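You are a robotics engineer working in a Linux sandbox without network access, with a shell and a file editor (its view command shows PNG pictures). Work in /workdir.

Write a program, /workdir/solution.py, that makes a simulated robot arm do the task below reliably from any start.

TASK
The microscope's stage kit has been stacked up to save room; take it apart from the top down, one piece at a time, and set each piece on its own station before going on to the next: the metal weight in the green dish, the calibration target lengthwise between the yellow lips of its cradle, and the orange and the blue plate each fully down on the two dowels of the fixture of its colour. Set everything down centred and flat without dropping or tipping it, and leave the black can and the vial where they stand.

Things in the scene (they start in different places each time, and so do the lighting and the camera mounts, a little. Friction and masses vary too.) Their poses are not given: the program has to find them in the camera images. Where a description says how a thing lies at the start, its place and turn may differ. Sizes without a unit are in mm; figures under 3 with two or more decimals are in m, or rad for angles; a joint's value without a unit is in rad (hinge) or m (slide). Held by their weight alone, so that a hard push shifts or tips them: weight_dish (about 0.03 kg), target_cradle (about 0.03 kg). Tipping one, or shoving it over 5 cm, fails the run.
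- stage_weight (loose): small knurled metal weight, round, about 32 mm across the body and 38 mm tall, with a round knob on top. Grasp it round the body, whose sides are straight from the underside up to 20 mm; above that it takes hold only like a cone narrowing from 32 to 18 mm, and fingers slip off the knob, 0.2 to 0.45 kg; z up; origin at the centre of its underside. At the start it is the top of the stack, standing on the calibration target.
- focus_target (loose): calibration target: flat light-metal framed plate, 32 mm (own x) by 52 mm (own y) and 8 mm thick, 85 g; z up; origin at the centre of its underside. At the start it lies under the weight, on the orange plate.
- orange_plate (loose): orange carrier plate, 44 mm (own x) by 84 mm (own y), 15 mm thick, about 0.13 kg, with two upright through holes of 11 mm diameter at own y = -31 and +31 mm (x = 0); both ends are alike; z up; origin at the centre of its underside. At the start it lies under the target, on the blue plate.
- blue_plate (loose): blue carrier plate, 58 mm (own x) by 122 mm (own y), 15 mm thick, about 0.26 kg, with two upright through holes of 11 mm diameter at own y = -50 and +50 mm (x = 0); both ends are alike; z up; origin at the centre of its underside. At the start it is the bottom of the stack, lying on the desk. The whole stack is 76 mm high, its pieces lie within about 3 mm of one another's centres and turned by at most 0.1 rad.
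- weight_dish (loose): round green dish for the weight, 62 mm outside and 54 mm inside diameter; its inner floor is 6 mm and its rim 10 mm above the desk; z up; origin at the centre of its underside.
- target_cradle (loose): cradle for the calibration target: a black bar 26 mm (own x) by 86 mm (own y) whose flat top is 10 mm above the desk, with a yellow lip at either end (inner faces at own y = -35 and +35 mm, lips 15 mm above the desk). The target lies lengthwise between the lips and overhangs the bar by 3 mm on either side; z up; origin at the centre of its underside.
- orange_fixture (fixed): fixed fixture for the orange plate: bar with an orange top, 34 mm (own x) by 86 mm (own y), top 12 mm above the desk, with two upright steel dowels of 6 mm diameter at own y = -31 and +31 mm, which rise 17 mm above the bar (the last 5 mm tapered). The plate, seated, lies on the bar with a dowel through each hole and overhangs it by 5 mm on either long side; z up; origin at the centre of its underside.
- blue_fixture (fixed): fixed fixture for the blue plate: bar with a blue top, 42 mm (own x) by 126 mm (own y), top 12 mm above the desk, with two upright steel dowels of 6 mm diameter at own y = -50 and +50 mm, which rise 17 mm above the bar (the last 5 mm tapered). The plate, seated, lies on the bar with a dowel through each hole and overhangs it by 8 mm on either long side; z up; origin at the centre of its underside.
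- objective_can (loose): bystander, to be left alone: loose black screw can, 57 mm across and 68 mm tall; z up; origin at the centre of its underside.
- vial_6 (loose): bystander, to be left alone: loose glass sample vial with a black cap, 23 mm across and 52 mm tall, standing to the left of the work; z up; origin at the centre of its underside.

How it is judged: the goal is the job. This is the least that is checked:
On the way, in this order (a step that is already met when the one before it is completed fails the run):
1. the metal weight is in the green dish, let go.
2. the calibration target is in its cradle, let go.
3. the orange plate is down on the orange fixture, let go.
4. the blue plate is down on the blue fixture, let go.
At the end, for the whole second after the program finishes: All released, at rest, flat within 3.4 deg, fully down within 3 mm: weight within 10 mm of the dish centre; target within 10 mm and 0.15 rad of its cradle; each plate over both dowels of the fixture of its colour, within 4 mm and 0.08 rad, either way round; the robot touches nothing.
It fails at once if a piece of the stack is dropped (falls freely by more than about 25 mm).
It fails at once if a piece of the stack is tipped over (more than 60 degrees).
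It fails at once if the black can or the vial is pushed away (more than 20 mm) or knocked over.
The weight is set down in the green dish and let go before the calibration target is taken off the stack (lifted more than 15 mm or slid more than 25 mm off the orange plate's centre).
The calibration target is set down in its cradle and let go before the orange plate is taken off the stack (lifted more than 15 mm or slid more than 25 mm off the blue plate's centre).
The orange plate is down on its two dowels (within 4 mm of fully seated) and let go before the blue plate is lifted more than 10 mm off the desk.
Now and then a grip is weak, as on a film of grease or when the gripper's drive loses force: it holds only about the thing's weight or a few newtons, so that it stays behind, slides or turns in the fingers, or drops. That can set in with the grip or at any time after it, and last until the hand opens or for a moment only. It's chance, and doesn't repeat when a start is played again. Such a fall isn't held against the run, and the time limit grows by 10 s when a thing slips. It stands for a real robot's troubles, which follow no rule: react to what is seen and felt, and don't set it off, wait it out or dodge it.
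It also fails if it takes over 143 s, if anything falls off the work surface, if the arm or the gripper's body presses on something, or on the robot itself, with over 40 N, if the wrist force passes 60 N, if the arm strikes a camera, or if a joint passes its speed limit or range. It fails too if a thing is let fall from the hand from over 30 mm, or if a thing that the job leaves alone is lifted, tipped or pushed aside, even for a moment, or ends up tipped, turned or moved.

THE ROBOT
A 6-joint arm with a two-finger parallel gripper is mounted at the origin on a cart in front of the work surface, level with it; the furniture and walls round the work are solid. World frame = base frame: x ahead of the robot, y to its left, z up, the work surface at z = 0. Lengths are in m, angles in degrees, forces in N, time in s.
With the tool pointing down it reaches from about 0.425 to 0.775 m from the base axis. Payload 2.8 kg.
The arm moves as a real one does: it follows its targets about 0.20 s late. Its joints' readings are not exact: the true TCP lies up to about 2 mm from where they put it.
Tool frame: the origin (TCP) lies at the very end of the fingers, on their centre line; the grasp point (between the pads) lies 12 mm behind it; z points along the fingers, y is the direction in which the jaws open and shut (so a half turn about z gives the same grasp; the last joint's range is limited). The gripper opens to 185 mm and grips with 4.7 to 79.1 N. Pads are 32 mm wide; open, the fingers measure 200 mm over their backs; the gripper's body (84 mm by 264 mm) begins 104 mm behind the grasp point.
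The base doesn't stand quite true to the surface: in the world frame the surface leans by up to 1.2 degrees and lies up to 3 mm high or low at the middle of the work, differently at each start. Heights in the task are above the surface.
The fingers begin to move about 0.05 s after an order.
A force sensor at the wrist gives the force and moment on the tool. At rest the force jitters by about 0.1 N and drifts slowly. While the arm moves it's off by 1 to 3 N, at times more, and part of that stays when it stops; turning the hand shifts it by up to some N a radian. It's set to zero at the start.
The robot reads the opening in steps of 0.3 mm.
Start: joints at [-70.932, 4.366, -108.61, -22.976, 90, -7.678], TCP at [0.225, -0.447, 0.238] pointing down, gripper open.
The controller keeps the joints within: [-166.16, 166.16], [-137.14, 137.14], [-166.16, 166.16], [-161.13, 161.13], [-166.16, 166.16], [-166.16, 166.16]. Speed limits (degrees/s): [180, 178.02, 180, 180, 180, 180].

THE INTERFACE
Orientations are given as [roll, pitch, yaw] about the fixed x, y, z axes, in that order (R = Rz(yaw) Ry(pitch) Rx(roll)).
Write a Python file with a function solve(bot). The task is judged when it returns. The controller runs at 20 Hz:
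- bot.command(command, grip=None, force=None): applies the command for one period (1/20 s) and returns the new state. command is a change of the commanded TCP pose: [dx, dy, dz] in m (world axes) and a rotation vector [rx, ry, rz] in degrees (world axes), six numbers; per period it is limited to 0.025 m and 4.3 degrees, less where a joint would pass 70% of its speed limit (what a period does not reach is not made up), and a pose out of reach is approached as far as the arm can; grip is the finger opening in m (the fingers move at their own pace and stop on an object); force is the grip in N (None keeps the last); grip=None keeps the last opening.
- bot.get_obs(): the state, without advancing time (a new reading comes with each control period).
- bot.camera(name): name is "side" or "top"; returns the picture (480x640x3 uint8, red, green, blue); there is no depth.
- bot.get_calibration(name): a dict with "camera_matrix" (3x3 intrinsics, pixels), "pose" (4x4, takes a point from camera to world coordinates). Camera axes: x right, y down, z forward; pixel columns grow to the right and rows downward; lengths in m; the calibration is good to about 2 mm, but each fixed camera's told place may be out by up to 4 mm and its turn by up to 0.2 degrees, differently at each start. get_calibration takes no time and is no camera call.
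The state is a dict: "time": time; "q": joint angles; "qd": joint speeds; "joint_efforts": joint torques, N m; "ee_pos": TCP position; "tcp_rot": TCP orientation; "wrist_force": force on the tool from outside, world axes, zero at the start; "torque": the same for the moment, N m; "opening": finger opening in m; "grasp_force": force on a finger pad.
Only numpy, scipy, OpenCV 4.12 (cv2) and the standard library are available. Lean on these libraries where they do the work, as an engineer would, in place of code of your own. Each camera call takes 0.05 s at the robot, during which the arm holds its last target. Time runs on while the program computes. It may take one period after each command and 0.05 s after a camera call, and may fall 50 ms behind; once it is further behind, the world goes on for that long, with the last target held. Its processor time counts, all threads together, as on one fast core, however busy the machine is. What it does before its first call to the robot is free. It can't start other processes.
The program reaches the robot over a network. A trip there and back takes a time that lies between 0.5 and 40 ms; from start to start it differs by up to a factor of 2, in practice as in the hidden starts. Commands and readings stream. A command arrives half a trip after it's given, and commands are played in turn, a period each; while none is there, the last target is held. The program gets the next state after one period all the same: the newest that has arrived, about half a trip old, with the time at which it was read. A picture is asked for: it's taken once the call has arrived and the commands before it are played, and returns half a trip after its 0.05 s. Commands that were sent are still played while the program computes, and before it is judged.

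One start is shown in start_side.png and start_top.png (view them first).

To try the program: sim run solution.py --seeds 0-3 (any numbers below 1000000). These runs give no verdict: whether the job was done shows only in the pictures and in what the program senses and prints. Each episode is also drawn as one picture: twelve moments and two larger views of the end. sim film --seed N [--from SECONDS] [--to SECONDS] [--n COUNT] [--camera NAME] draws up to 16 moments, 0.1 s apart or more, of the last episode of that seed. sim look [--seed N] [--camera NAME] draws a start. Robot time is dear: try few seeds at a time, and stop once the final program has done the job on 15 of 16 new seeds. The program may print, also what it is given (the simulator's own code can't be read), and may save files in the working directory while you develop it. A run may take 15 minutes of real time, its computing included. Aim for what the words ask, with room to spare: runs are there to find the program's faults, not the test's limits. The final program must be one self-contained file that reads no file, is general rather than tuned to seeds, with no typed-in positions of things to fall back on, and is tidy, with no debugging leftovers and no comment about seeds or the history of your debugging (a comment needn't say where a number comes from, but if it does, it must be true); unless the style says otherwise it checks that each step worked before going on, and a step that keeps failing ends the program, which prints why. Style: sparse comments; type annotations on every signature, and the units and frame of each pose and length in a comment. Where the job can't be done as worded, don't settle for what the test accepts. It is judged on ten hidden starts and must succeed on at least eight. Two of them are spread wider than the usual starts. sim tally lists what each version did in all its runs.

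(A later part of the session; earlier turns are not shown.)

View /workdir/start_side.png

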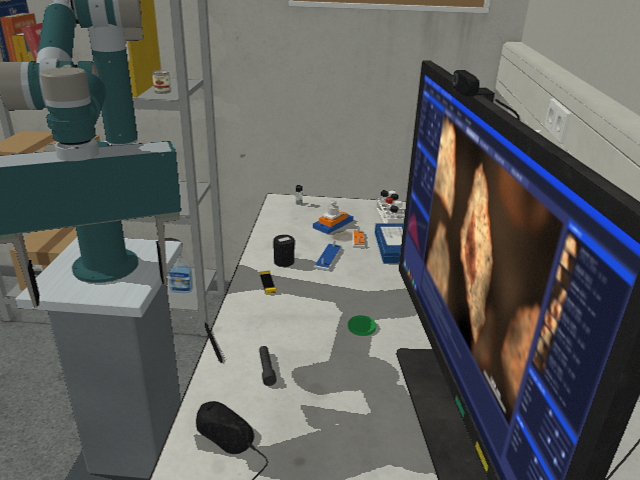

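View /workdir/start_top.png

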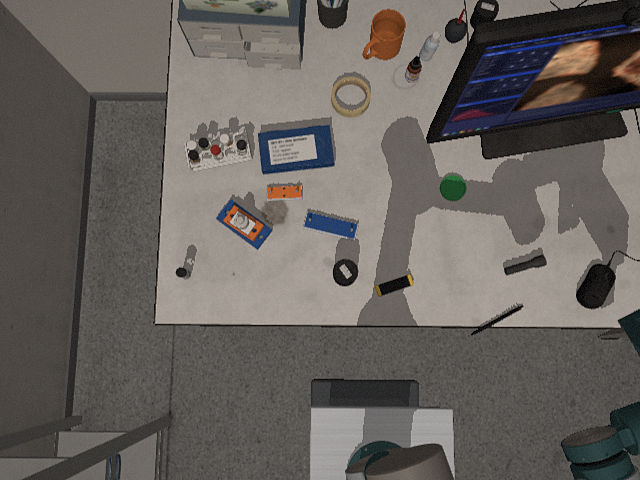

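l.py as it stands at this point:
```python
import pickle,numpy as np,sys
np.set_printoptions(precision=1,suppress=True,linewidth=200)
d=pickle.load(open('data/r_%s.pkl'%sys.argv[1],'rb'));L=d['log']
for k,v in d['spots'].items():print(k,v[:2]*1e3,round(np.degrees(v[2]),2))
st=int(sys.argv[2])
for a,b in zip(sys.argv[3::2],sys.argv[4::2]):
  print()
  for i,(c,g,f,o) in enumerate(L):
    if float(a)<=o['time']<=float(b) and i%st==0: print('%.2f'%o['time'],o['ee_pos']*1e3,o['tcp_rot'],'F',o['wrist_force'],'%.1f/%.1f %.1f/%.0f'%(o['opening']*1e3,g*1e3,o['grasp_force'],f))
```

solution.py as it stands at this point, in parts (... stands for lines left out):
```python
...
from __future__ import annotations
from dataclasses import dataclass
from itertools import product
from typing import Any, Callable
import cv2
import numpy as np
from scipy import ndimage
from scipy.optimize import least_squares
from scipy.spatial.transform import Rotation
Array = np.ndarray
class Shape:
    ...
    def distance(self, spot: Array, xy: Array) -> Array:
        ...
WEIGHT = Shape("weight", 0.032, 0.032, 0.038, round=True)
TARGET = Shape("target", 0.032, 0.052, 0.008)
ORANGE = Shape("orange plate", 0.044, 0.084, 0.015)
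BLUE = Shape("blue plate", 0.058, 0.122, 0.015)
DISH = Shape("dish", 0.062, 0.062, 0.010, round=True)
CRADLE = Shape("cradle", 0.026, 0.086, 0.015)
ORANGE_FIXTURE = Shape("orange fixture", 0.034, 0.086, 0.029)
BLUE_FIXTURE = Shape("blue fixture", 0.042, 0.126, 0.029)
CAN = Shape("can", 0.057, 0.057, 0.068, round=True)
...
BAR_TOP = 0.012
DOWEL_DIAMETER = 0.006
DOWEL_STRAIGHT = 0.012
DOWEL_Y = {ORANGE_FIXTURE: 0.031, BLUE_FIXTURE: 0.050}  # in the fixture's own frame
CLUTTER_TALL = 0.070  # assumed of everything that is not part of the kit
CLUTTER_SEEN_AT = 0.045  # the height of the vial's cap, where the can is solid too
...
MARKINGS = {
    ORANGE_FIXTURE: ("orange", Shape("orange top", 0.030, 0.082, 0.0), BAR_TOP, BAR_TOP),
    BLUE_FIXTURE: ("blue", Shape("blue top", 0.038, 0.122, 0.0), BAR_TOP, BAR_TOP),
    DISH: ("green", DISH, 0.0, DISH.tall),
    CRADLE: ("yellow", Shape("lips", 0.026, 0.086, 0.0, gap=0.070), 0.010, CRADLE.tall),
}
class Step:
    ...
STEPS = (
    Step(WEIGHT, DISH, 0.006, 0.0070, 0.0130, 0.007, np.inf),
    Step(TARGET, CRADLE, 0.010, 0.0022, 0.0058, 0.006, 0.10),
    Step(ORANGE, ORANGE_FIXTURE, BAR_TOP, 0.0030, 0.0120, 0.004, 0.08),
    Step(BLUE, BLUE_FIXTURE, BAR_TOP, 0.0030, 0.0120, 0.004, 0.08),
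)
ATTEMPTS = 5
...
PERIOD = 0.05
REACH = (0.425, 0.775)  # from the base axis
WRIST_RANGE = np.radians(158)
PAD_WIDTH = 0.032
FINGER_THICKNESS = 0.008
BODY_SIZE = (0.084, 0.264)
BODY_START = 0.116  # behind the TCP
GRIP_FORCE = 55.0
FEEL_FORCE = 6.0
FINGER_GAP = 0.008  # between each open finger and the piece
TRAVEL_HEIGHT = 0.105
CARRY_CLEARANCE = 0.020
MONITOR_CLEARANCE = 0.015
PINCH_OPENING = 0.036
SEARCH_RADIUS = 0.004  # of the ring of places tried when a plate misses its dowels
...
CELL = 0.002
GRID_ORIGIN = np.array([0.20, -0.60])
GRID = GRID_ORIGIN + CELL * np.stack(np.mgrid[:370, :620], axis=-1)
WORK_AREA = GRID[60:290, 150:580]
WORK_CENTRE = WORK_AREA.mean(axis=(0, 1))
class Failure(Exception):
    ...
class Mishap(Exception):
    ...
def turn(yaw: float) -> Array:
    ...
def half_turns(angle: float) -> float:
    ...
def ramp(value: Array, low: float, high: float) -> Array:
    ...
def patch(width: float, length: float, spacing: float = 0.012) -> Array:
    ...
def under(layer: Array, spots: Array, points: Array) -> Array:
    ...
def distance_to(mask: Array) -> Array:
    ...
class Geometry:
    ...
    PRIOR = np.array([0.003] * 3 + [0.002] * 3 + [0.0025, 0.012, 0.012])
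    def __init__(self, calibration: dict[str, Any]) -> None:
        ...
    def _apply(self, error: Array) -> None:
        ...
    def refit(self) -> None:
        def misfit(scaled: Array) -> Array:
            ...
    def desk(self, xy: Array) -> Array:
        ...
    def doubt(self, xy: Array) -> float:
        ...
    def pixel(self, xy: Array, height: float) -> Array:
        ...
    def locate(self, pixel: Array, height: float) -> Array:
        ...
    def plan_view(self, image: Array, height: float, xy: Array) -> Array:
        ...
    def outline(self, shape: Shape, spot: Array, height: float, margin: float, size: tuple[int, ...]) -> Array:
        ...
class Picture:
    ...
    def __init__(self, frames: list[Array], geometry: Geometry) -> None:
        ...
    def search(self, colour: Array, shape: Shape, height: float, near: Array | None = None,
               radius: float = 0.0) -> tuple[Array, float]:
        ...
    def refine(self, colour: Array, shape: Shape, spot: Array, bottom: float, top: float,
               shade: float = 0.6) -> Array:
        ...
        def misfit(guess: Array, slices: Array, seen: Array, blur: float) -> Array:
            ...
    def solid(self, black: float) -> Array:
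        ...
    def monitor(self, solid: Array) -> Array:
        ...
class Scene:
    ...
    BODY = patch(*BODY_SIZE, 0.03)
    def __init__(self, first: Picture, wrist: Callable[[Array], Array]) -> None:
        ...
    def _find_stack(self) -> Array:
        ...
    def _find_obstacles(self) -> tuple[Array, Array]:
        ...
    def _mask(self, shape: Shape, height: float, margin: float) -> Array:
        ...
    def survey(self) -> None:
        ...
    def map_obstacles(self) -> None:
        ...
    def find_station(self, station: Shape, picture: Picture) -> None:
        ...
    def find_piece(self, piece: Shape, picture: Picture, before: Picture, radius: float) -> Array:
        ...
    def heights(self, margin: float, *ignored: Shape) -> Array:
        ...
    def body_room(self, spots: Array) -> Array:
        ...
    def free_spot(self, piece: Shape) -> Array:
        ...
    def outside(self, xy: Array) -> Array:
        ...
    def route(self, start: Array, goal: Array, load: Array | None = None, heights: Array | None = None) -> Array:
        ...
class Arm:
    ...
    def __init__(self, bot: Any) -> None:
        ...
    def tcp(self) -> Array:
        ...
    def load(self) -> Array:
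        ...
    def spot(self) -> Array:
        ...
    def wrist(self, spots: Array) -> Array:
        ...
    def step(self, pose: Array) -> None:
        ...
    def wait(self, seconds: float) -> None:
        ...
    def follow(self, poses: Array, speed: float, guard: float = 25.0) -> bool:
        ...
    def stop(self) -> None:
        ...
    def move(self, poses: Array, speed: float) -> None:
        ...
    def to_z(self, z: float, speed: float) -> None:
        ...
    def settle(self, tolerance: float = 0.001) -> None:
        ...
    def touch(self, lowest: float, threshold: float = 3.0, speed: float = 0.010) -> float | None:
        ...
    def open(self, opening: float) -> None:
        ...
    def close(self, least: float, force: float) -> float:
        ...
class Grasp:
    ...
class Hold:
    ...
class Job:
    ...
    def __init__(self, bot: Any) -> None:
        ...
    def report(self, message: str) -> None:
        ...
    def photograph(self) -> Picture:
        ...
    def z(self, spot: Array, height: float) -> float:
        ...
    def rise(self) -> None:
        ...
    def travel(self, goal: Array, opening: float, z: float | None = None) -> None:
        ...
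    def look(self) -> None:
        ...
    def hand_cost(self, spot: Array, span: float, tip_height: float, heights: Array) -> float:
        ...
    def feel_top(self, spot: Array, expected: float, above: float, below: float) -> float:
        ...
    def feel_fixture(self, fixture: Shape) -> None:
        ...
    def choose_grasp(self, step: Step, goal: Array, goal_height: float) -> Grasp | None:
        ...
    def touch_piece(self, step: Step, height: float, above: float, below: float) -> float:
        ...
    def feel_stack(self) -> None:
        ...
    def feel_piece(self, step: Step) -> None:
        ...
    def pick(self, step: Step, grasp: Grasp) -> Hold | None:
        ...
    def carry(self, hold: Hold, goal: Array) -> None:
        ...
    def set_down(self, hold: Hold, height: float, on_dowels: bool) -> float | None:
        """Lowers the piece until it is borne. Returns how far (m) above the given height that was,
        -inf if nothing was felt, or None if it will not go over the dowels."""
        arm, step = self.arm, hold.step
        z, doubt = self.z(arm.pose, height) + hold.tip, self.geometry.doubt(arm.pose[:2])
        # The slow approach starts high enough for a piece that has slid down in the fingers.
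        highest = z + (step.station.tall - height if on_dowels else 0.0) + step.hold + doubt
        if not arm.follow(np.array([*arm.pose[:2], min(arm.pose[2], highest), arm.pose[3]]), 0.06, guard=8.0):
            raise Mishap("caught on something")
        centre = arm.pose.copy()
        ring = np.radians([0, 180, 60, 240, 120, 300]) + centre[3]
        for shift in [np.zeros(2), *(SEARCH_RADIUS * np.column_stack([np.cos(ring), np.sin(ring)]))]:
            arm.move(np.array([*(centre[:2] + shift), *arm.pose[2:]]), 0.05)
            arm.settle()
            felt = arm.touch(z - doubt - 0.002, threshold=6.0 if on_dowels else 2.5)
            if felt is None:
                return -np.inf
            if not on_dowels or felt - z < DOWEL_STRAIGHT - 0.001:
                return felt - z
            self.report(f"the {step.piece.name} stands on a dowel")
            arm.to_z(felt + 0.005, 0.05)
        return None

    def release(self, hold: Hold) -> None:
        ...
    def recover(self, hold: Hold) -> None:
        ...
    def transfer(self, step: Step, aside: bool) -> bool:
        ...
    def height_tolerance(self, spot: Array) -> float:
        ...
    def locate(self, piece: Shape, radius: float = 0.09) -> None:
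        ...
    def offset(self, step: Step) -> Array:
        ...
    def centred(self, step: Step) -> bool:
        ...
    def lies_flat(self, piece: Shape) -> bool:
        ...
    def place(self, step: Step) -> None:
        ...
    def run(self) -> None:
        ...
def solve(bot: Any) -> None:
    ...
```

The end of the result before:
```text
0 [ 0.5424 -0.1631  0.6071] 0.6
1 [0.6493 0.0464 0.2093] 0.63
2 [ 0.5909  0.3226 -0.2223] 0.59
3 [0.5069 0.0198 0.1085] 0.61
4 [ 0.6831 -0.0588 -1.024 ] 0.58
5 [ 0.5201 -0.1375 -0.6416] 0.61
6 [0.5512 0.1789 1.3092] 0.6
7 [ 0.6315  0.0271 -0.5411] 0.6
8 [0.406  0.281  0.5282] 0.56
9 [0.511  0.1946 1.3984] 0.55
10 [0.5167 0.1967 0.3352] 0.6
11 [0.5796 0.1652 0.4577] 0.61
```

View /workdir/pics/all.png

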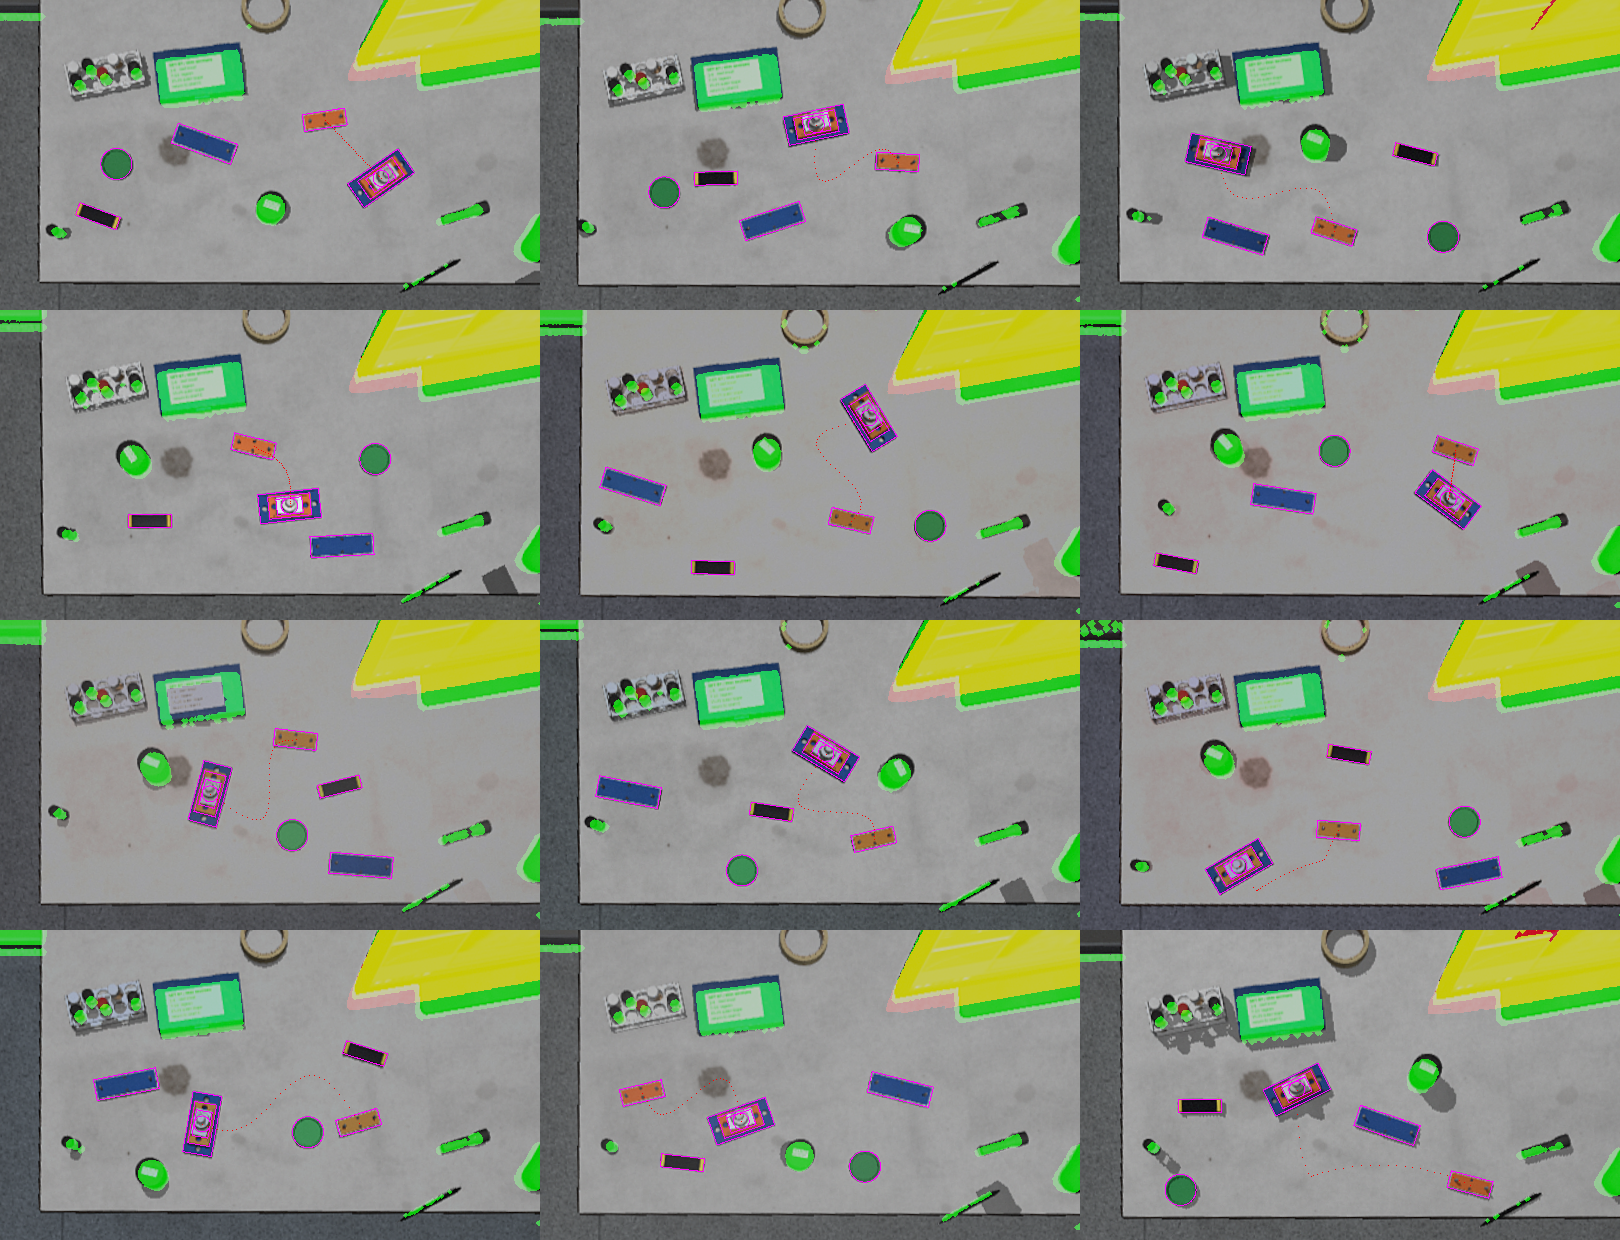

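```bash
cd /workdir; cat > inj1.txt <<'E'

import dataclasses
_pick=Job.pick;_todo={ORANGE:0.0065,BLUE:0.014}
def pick(self,step,grasp):
    h=_pick(self,step,grasp)
    if h and step.piece in _todo: h=dataclasses.replace(h,offset=h.offset+_todo.pop(step.piece))
    return h
Job.pick=pick
E
cat > inj2.txt <<'E'

import dataclasses
_pick=Job.pick;_todo={TARGET:0.014,ORANGE:0.008}
def pick(self,step,grasp):
    h=_pick(self,step,grasp)
    if h and step.piece in _todo: h=dataclasses.replace(h,offset=h.offset+_todo.pop(step.piece))
    return h
Job.pick=pick
_rep=Job.report;_once=[1]
def report(self,m):
    _rep(self,m)
    if 'stands on a dowel' in m and _once:
        _once.pop();self.arm.opening=.06;self.arm.wait(.5)
Job.report=report
E
cat solution.py inj1.txt wrap.txt > d1.py; cat solution.py inj2.txt wrap.txt > d2.py; sim run d1.py --seeds 5; sim run d2.py --seeds 6
```

```text
seed 5: ran (119.13 s, 2.77 s of it while the program computed)
  peaks (forces smoothed over 0.04 s; joint_speed as a share of its limit): {'wrist_N': 25.26, 'joint_speed': 0.61}
  printed:
    key 520_-138
       9.9 s  felt the blue fixture
      19.4 s  felt the orange fixture
      33.8 s  set the weight down, -0.1 mm from the expected height
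      36.4 s  the weight is on the dish, 2.9 mm off centre
      48.5 s  set the target down, -0.1 mm from the expected height
      51.8 s  the target is on the cradle, 0.7 mm off centre
      61.3 s  the orange plate stands on a dowel
      65.2 s  set the orange plate down, -0.1 mm from the expected height
      67.5 s  the orange plate is on the orange fixture, 1.6 mm off centre
      78.8 s  the blue plate stands on a dowel
      80.6 s  the blue plate stands on a dowel
      83.0 s  the blue plate stands on a dowel
      85.0 s  the blue plate stands on a dowel
      87.0 s  the blue plate stands on a dowel
      89.2 s  the blue plate stands on a dowel
      90.9 s  the blue plate stands on a dowel
      91.2 s  the blue plate will not go on; putting it aside
      95.8 s  set the blue plate down, +3.5 mm from the expected height
     113.8 s  set the blue plate down, -0.1 mm from the expected height
     116.7 s  the blue plate is on the blue fixture, 1.2 mm off centre
     117.4 s  all four pieces are on their stations
    resid mm [-0.2, 0.1, 0.1, 0.2] [-0.1, -0.0, 0.1] slope [-0.001   0.0173]
    peak 5.1 [-16.8  -5.1  22.2]
    force lost [(73.7, 41.1)]
    min room 0.0471503920853138 q6 139.42986031702927
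seed 5 drawn, picture: /workdir/pics/film_22_5.png
1 run
seed 6: stopped at 153.01 s: out of time (153.01 s, 2.38 s of it while the program computed)
  peaks (forces smoothed over 0.04 s; joint_speed as a share of its limit): {'wrist_N': 41.44, 'joint_speed': 0.48}
  printed:
    key 551_179
       9.3 s  felt the blue fixture
      18.5 s  felt the orange fixture
      31.6 s  set the weight down, -0.1 mm from the expected height
      34.0 s  the weight is on the dish, 2.8 mm off centre
      44.2 s  set the target down, +4.5 mm from the expected height
      51.0 s  putting the target aside to grip it afresh
      58.3 s  set the target down, +1.4 mm from the expected height
      72.4 s  set the target down, -0.1 mm from the expected height
      74.8 s  the target is on the cradle, 0.5 mm off centre
      86.0 s  the orange plate stands on a dowel
      86.1 s  the orange plate slipped
      94.6 s  putting the orange plate aside to grip it afresh
      99.0 s  missed the orange plate
     112.7 s  missed the orange plate
     126.5 s  missed the orange plate
     136.7 s  putting the orange plate aside to grip it afresh
     145.7 s  set the orange plate down, +4.1 mm from the expected height
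    Traceback (most recent call last):
      File "/workdir/d2.py", line 982, in solve
        j.run()
        ~~~~~^^
      File "/workdir/d2.py", line 934, in run
        self.place(step)
        ~~~~~~~~~~^^^^^^
      File "/workdir/d2.py", line 923, in place
        raise Failure(f"the {piece.name} is not on the {step.station.name} after {ATTEMPTS} attempts")
    program.Failure: the orange plate is not on the orange fixture after 5 attempts
    resid mm [-0.2, 0.1, 0.2, -0.1] [-0.0, 0.1, -0.1] slope [-0.014  0.002]
    peak 140.9 [ 42.9  -6.1 -12.2]
    force lost [(55.5, 28.1)]
    min room 0.020375199615955353 q6 95.45844347425178
seed 6 drawn, picture: /workdir/pics/film_23_6.png
1 run
```

```bash
cd /workdir; python3 l.py 551_179 3 92.5 99.5 107 113 137 142 | cut -c1-110; cat > v2.py <<'E'
import pickle,cv2,numpy as np,sys
from solution import *
d=pickle.load(open('data/r_%s.pkl'%sys.argv[1],'rb'));G=Geometry(d['cal']);G.levels=d['lv'];G.pinches=d['pn'];G.refit()
s=d['spots'][sys.argv[2]];T=[]
for i in range(0,len(d['pics']),3):
    xy=s[:2]-np.stack(np.mgrid[-150:150,-200:200],-1)*float(sys.argv[3])
    T.append(G.plan_view(np.mean(d['pics'][i:i+3],0),.02,xy).astype('u1'))
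while len(T)%4:T.append(T[0]*0)
cv2.imwrite('pics/z0.png',np.vstack([np.hstack(T[i:i+4]) for i in range(0,len(T),4)])[...,::-1])
E
python3 v2.py 551_179 "orange fixture" .0004; sim film --seed 6 --from 86 --to 141 --n 12 --camera side
```

View /workdir/pics/z0.png

```text
orange fixture [659.1   8.3] -6.8
blue fixture [ 407.3 -122. ] -4.94
dish [467.5  15.2] -0.0
cradle [564.6 -79.7] 14.1
orange plate [574.  36.] -8.57
blue plate [550.1 179.1] 75.09
weight [469.6  13.2] 0.0
target [564.1 -79.9] 14.23

92.64 [673.3   9.8  52.2] [179.3  -0.1 -97.1] F [ 1.3 -0.8  0.2] 0.3/0.0 0.0/55
92.79 [673.1   9.9  51.6] [179.2  -0.1 -97.1] F [ 1.3 -0.9  0.1] 0.3/0.0 0.0/55
92.94 [673.    9.9  50.8] [179.2  -0.1 -97.1] F [ 1.4 -0.9  0.1] 0.3/0.0 0.0/55
93.09 [672.9  10.   49.5] [179.2  -0.1 -97.1] F [ 1.5 -0.8  0. ] 0.3/0.0 0.0/55
93.24 [672.8  10.   48.3] [179.2  -0.1 -97.1] F [ 1.3 -0.9  0. ] 0.3/0.0 0.0/55
93.39 [672.8  10.   47.1] [179.2  -0.1 -97.1] F [ 1.4 -0.7  0. ] 0.3/0.0 0.0/55
93.54 [672.8  10.   45.9] [179.2  -0.1 -97.1] F [ 1.3 -0.8 -0. ] 0.3/0.0 0.0/55
93.69 [672.8   9.9  44.7] [179.2  -0.1 -97.1] F [ 1.3 -0.7  0. ] 0.3/0.0 0.0/55
93.84 [672.8  10.   43.5] [179.2  -0.1 -97.1] F [ 1.4 -0.7  0. ] 0.3/0.0 0.0/55
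93.99 [672.8  10.   42.3] [179.2  -0.1 -97.1] F [ 1.2 -0.9  0. ] 0.3/0.0 0.0/55
94.14 [673.1   9.9  41.4] [179.2  -0.1 -97.1] F [ 1.6 -1.   1.3] 0.3/0.0 0.6/55
94.29 [673.5   9.9  40.6] [179.3  -0.1 -97.1] F [ 2.4 -1.1  2.9] 0.3/0.0 1.5/55
94.44 [673.8   9.9  39.9] [179.3  -0.1 -97.1] F [ 3.7 -1.2  5.5] 0.3/0.0 2.9/55
94.59 [673.6   9.9  40. ] [179.3  -0.1 -97.1] F [ 5.9 -1.3  3.8] 0.3/0.0 2.0/55
94.88 [670.9  10.1  43.9] [178.9  -0.1 -97.1] F [ 1.  -0.7 -0.2] 9.4/60.0 0.0/55
95.03 [670.9  10.1  44.9] [178.9  -0.1 -97.1] F [ 1.2 -0.7 -0.4] 36.2/60.0 0.0/55
95.17 [672.   10.   46.1] [179.1  -0.1 -97.1] F [ 1.3 -0.8 -0. ] 58.0/60.0 0.0/55
95.33 [672.4  10.   46.7] [179.1  -0.1 -97.1] F [ 1.1 -0.7 -0. ] 59.9/60.0 0.0/55
95.47 [672.   10.2  48.5] [179.2  -0.1 -97.2] F [ 1.5 -0.8 -0.1] 59.9/60.0 0.0/55
95.62 [667.8  11.3  47.9] [179.2  -0.1 -97.3] F [ 0.7 -0.5 -0.2] 59.9/60.0 0.0/55
95.78 [666.5  11.6  47.4] [179.2  -0.1 -97.3] F [ 1.1 -0.8  0.1] 59.9/60.0 0.0/55
95.92 [666.4  11.6  47.2] [179.2  -0.1 -97.3] F [ 1.4 -0.9  0.1] 59.9/60.0 0.0/55
96.08 [666.8  11.6  47.5] [179.4  -0.1 -97.3] F [ 1.5 -0.9  0. ] 59.9/60.0 0.0/55
96.22 [667.   11.6  46.2] [179.4  -0.1 -97.3] F [ 1.4 -0.6 -0. ] 59.9/60.0 0.0/55
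96.38 [666.3  11.6  42.8] [179.3  -0.1 -97.3] F [ 1.6 -0.8 -0. ] 59.9/60.0 0.0/55
96.53 [666.1  11.6  40.3] [179.2  -0.1 -97.3] F [ 1.4 -0.9 -0. ] 59.9/60.0 0.0/55
96.67 [666.1  11.6  38.4] [179.2  -0.1 -97.3] F [ 1.4 -0.7 -0.1] 59.9/60.0 0.0/55
96.83 [666.1  11.6  36.5] [179.2  -0.1 -97.3] F [ 1.3 -0.8  0. ] 59.9/60.0 0.0/55
96.97 [666.   11.6  34.7] [179.2  -0.1 -97.3] F [ 1.3 -0.7  0.1] 59.9/60.0 0.0/55
97.12 [666.   11.6  32.9] [179.2  -0.1 -97.3] F [ 1.4 -0.7 -0.2] 59.9/60.0 0.0/55
97.28 [666.   11.7  31.1] [179.2  -0.1 -97.3] F [ 1.5 -0.6 -0.1] 59.9/60.0 0.0/55
97.42 [665.9  11.6  29.7] [179.2  -0.1 -97.3] F [ 1.3 -0.8 -0.1] 59.9/60.0 0.0/55
97.58 [666.   11.6  29.3] [179.2  -0.1 -97.3] F [ 1.3 -0.7 -0.2] 59.9/60.0 0.0/55
97.72 [666.1  11.6  29.3] [179.2  -0.1 -97.3] F [ 1.3 -0.8  0. ] 59.9/60.0 0.0/55
97.88 [666.1  11.6  29.3] [179.2  -0.1 -97.3] F [ 1.4 -0.7 -0. ] 59.9/60.0 0.0/55
98.03 [666.   11.6  29.2] [179.2  -0.1 -97.3] F [ 1.3 -0.8 -0. ] 59.9/60.0 0.0/55
98.17 [666.   11.6  29.2] [179.2  -0.1 -97.3] F [ 1.3 -0.7 -0. ] 58.3/52.0 0.0/6
98.33 [666.   11.6  29.2] [179.2  -0.1 -97.3] F [ 1.4 -0.8  0.1] 47.4/40.0 0.0/6
98.47 [666.   11.6  29.2] [179.2  -0.1 -97.3] F [ 1.3 -1.  -0.1] 37.1/36.0 0.0/55
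98.62 [666.   11.8  29.2] [179.2  -0.1 -97.3] F [ 1.5 -0.9 -0.2] 36.2/36.0 0.0/55
98.78 [666.   11.8  29.2] [179.2  -0.1 -97.3] F [ 1.2 -0.8 -0. ] 38.1/60.0 0.0/55
98.92 [666.   11.8  29.2] [179.2  -0.1 -97.3] F [ 1.3 -0.8 -0. ] 57.7/60.0 0.0/55
99.17 [666.   11.8  29.2] [179.2  -0.1 -97.3] F [ 1.4 -0.8  0.1] 59.9/60.0 0.0/55
99.33 [665.1  11.8  29.6] [179.   -0.1 -97.3] F [ 1.7 -1.  -1.4] 59.9/60.0 0.0/55
99.47 [662.1  12.1  41.6] [178.6  -0.1 -97.3] F [ 1.6 -0.8 -1.3] 59.9/60.0 0.0/55

107.10 [668.5  11.4  35.6] [179.2  -0.1 -99.1] F [ 1.3 -1.  -0.2] 0.3/0.0 0.0/55
107.25 [668.5  11.4  34.3] [179.2  -0.1 -99.1] F [ 1.3 -1.1  0.3] 0.3/0.0 0.0/55
107.40 [668.5  11.4  33.1] [179.2  -0.1 -99.1] F [ 1.2 -0.9 -0.2] 0.3/0.0 0.0/55
107.55 [668.5  11.3  31.9] [179.2  -0.1 -99.1] F [ 1.3 -1.1 -0.1] 0.3/0.0 0.0/55
107.70 [668.5  11.3  30.7] [179.2  -0.1 -99.1] F [ 1.4 -1.   0.1] 0.3/0.0 0.0/55
107.85 [668.5  11.4  29.6] [179.2  -0.1 -99.1] F [ 1.2 -1.   0.2] 0.3/0.0 0.0/55
108.00 [668.8  11.3  28.7] [179.2  -0.1 -99.1] F [ 1.7 -0.9  2.1] 0.3/0.0 1.0/55
108.15 [669.3  11.3  28.2] [179.3  -0.1 -99.1] F [ 2.1 -1.   5.4] 0.3/0.0 2.8/55
108.30 [669.2  11.3  28.3] [179.3  -0.1 -99.1] F [ 2.8 -1.2  3.8] 0.3/0.0 1.8/55
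108.45 [667.1  11.4  29.9] [178.9  -0.1 -99.1] F [ 1.2 -1.5 -0.1] 9.4/60.0 0.0/55
108.60 [667.1  11.5  32.7] [179.   -0.1 -99.1] F [ 1.  -1.1  0.1] 36.2/60.0 0.0/55
108.75 [667.   11.5  33.4] [179.   -0.1 -99.1] F [ 1.3 -1.  -0.1] 58.0/60.0 0.0/55
108.90 [667.3  11.5  33.9] [179.   -0.1 -99.1] F [ 1.4 -0.9 -0.2] 59.9/60.0 0.0/55
109.05 [670.1  11.2  36.5] [179.3  -0.1 -99.1] F [ 1.5 -1.1 -0.5] 59.9/60.0 0.0/55
109.20 [672.8  11.   38.4] [179.5  -0.1 -98.9] F [ 1.5 -0.8  0.2] 59.9/60.0 0.0/55
109.35 [672.2  11.1  36.4] [179.3  -0.1 -98.8] F [ 1.3 -1.  -0.4] 59.9/60.0 0.0/55
109.50 [672.1  11.1  35.6] [179.2  -0.1 -98.8] F [ 1.3 -0.8 -0.1] 59.9/60.0 0.0/55
109.65 [671.6  11.1  34.3] [179.1  -0.1 -98.8] F [ 1.3 -0.9  0.2] 59.9/60.0 0.0/55
109.80 [671.3  11.1  32.4] [179.   -0.1 -98.8] F [ 1.2 -0.6 -0.2] 59.9/60.0 0.0/55
109.95 [672.3  11.   31.5] [179.2  -0.1 -98.8] F [ 1.2 -0.9  0.2] 59.9/60.0 0.0/55
110.10 [673.   11.   30.3] [179.3  -0.1 -98.8] F [ 1.4 -1.2 -0. ] 59.9/60.0 0.0/55
110.25 [673.6  11.   29. ] [179.3  -0.1 -98.8] F [ 1.3 -0.9  0.3] 59.9/60.0 0.0/55
110.40 [672.9  11.   26.7] [179.3  -0.1 -98.8] F [ 0.9 -0.8  0.3] 59.9/60.0 0.0/55
110.55 [672.4  11.1  24.5] [179.2  -0.1 -98.8] F [ 1.4 -1.   0.1] 59.9/60.0 0.0/55
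110.70 [672.2  11.1  22.6] [179.2  -0.1 -98.8] F [ 1.4 -1.   0. ] 59.9/60.0 0.0/55
110.85 [672.1  10.8  20.8] [179.2  -0.1 -98.8] F [ 1.2 -1.  -0.1] 59.9/60.0 0.0/55
111.00 [672.1  10.5  19.1] [179.2  -0.1 -98.8] F [ 1.5 -0.8  0.1] 59.9/60.0 0.0/55
111.15 [672.   10.5  17.6] [179.2  -0.1 -98.8] F [ 1.5 -0.9 -0.2] 59.9/60.0 0.0/55
111.30 [672.1  10.5  17.3] [179.2  -0.1 -98.8] F [ 1.4 -1.   0. ] 59.9/60.0 0.1/55
111.45 [672.1  10.5  17.3] [179.2  -0.1 -98.8] F [ 1.4 -1.   0.2] 59.9/60.0 0.0/55
111.60 [672.1  10.5  17.3] [179.2  -0.1 -98.8] F [ 1.3 -1.1  0.1] 59.9/60.0 0.1/55
111.75 [672.1  10.5  17.3] [179.2  -0.1 -98.8] F [ 1.3 -1.1  0.2] 59.9/60.0 0.1/55
111.90 [672.2  10.5  17.3] [179.2  -0.1 -98.8] F [ 2.  -1.1  1. ] 58.3/52.0 0.4/6
112.05 [672.6  10.4  17.7] [179.3  -0.1 -98.8] F [ 6.1 -1.8  2.5] 47.4/40.0 1.9/6
112.20 [674.1  10.2  18.8] [179.6  -0.1 -98.8] F [14.  -3.1  6. ] 37.4/36.0 5.3/55
112.35 [674.3  10.2  19. ] [179.6  -0.1 -98.8] F [14.6 -3.1  6.4] 36.2/36.0 5.4/55
112.50 [674.   10.3  18.8] [179.6  -0.1 -98.8] F [-2.8 -0.4 12.7] 38.4/60.0 5.8/55
112.65 [673.5  10.4  18.3] [179.5  -0.1 -98.8] F [ 0.9 -0.9  0.7] 57.7/60.0 0.4/55
112.90 [673.1  10.4  18.1] [179.4  -0.1 -98.8] F [ 0.1 -0.5  7.2] 59.9/60.0 3.3/55

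137.10 [689.6   7.9  27.2] [179.   -0.1 -97.9] F [ 1.3 -0.9 -0.3] 26.8/60.0 0.0/55
137.25 [689.5   7.9  27.6] [179.   -0.1 -97.9] F [ 1.3 -1.2 -0.2] 54.3/60.0 0.0/55
137.40 [690.1   7.8  28.3] [179.1  -0.1 -97.9] F [ 1.3 -1.  -0.1] 59.9/60.0 0.0/55
137.55 [690.7   7.8  28.9] [179.1  -0.1 -98.1] F [ 1.6 -1.  -0.3] 59.9/60.0 0.0/55
137.70 [691.2   7.7  29.3] [179.2  -0.1 -98.4] F [ 1.4 -1.2 -0.3] 59.9/60.0 0.0/55
137.85 [691.3   7.7  29.4] [179.2  -0.1 -98.5] F [ 1.4 -0.9 -0.2] 59.9/60.0 0.0/55
138.00 [691.3   7.7  29. ] [179.2  -0.1 -98.5] F [ 1.3 -0.9 -0.4] 59.9/60.0 0.0/55
138.15 [691.8   7.7  26.8] [179.2  -0.1 -98.6] F [ 1.7 -1.  -0.3] 59.9/60.0 0.0/55
138.30 [692.1   7.7  24.5] [179.3  -0.1 -98.6] F [ 1.3 -1.1 -0.4] 59.9/60.0 0.0/55
138.45 [692.5   7.6  22.8] [179.3  -0.1 -98.6] F [ 1.2 -0.9 -0. ] 59.9/60.0 0.0/55
138.60 [692.7   7.6  21.2] [179.4  -0.1 -98.6] F [ 1.4 -1.1  0.2] 59.9/60.0 0.0/55
138.75 [691.8   7.7  18.7] [179.2  -0.1 -98.6] F [ 1.2 -0.8  0.1] 59.9/60.0 0.0/55
138.90 [691.5   7.7  16.6] [179.2  -0.1 -98.6] F [ 1.5 -1.2  0.1] 59.9/60.0 0.0/55
139.05 [691.4   7.7  14.8] [179.2  -0.1 -98.6] F [ 1.7 -0.9 -0.1] 59.9/60.0 0.0/55
139.20 [691.3   7.7  13. ] [179.2  -0.1 -98.6] F [ 1.3 -0.9 -0.2] 59.9/60.0 0.0/55
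139.35 [691.3   7.7  11.8] [179.2  -0.1 -98.6] F [-5.1 -0.8  9.9] 59.9/60.0 5.4/55
139.50 [691.3   7.8  11.7] [179.2  -0.1 -98.6] F [-5.5 -0.9  7.7] 60.2/60.0 3.9/55
139.65 [691.5   7.7  11.7] [179.2  -0.1 -98.6] F [-4.5 -0.7  8.4] 60.2/60.0 4.1/55
139.80 [691.5   7.7  11.8] [179.2  -0.1 -98.6] F [-4.6 -0.8  8.3] 60.2/60.0 4.1/55
139.95 [691.5   7.7  11.8] [179.2  -0.1 -98.6] F [-4.6 -0.7  8.2] 60.2/60.0 4.1/55
140.10 [691.5   7.8  11.8] [179.2  -0.1 -98.6] F [-5.1 -0.4  8.7] 58.3/52.0 4.3/6
140.25 [693.1   7.6  12.9] [179.5  -0.1 -98.6] F [13.3 -3.5  0.7] 51.8/40.0 6.0/6
140.40 [696.2   7.3  15.3] [-179.9   -0.   -98.6] F [23.3 -3.3 -2.7] 43.4/36.0 54.1/55
140.55 [696.3   7.3  15.3] [-179.9   -0.   -98.6] F [24.2 -3.6 -2.3] 43.4/36.0 54.2/55
140.70 [696.3   7.3  15.3] [-179.9   -0.   -98.6] F [24.2 -3.6 -2.4] 43.4/36.0 54.2/55
140.85 [696.1   7.3  15.4] [-179.9   -0.   -98.6] F [38.8 -4.4 -9. ] 43.4/36.0 53.7/55
141.00 [692.7   7.7  18. ] [179.4  -0.1 -98.6] F [ 0.6 -0.7 -0.6] 43.4/36.0 54.4/55
141.15 [689.5   8.   23.7] [178.9  -0.1 -98.6] F [ 0.7 -1.5 -1.6] 43.4/36.0 54.3/55
141.30 [688.6   8.1  33.3] [178.8  -0.1 -98.6] F [ 1.  -1.1 -1.5] 43.4/36.0 54.3/55
141.45 [690.4   8.   44.5] [179.1  -0.1 -98.6] F [ 1.7 -1.  -1.2] 43.4/36.0 54.4/55
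141.60 [691.2   7.9  53.5] [179.2  -0.1 -98.6] F [ 1.8 -0.8 -1.1] 43.4/36.0 54.4/55
141.75 [690.5   8.   59. ] [179.4  -0.1 -98.6] F [ 2.6 -0.9 -0.5] 43.4/36.0 54.4/55
141.90 [677.4  10.5  58.5] [179.2  -0.1 -98.6] F [ 1.8 -0.8 -1.9] 43.4/36.0 54.3/55
picture: /workdir/pics/part_2_6.png
```

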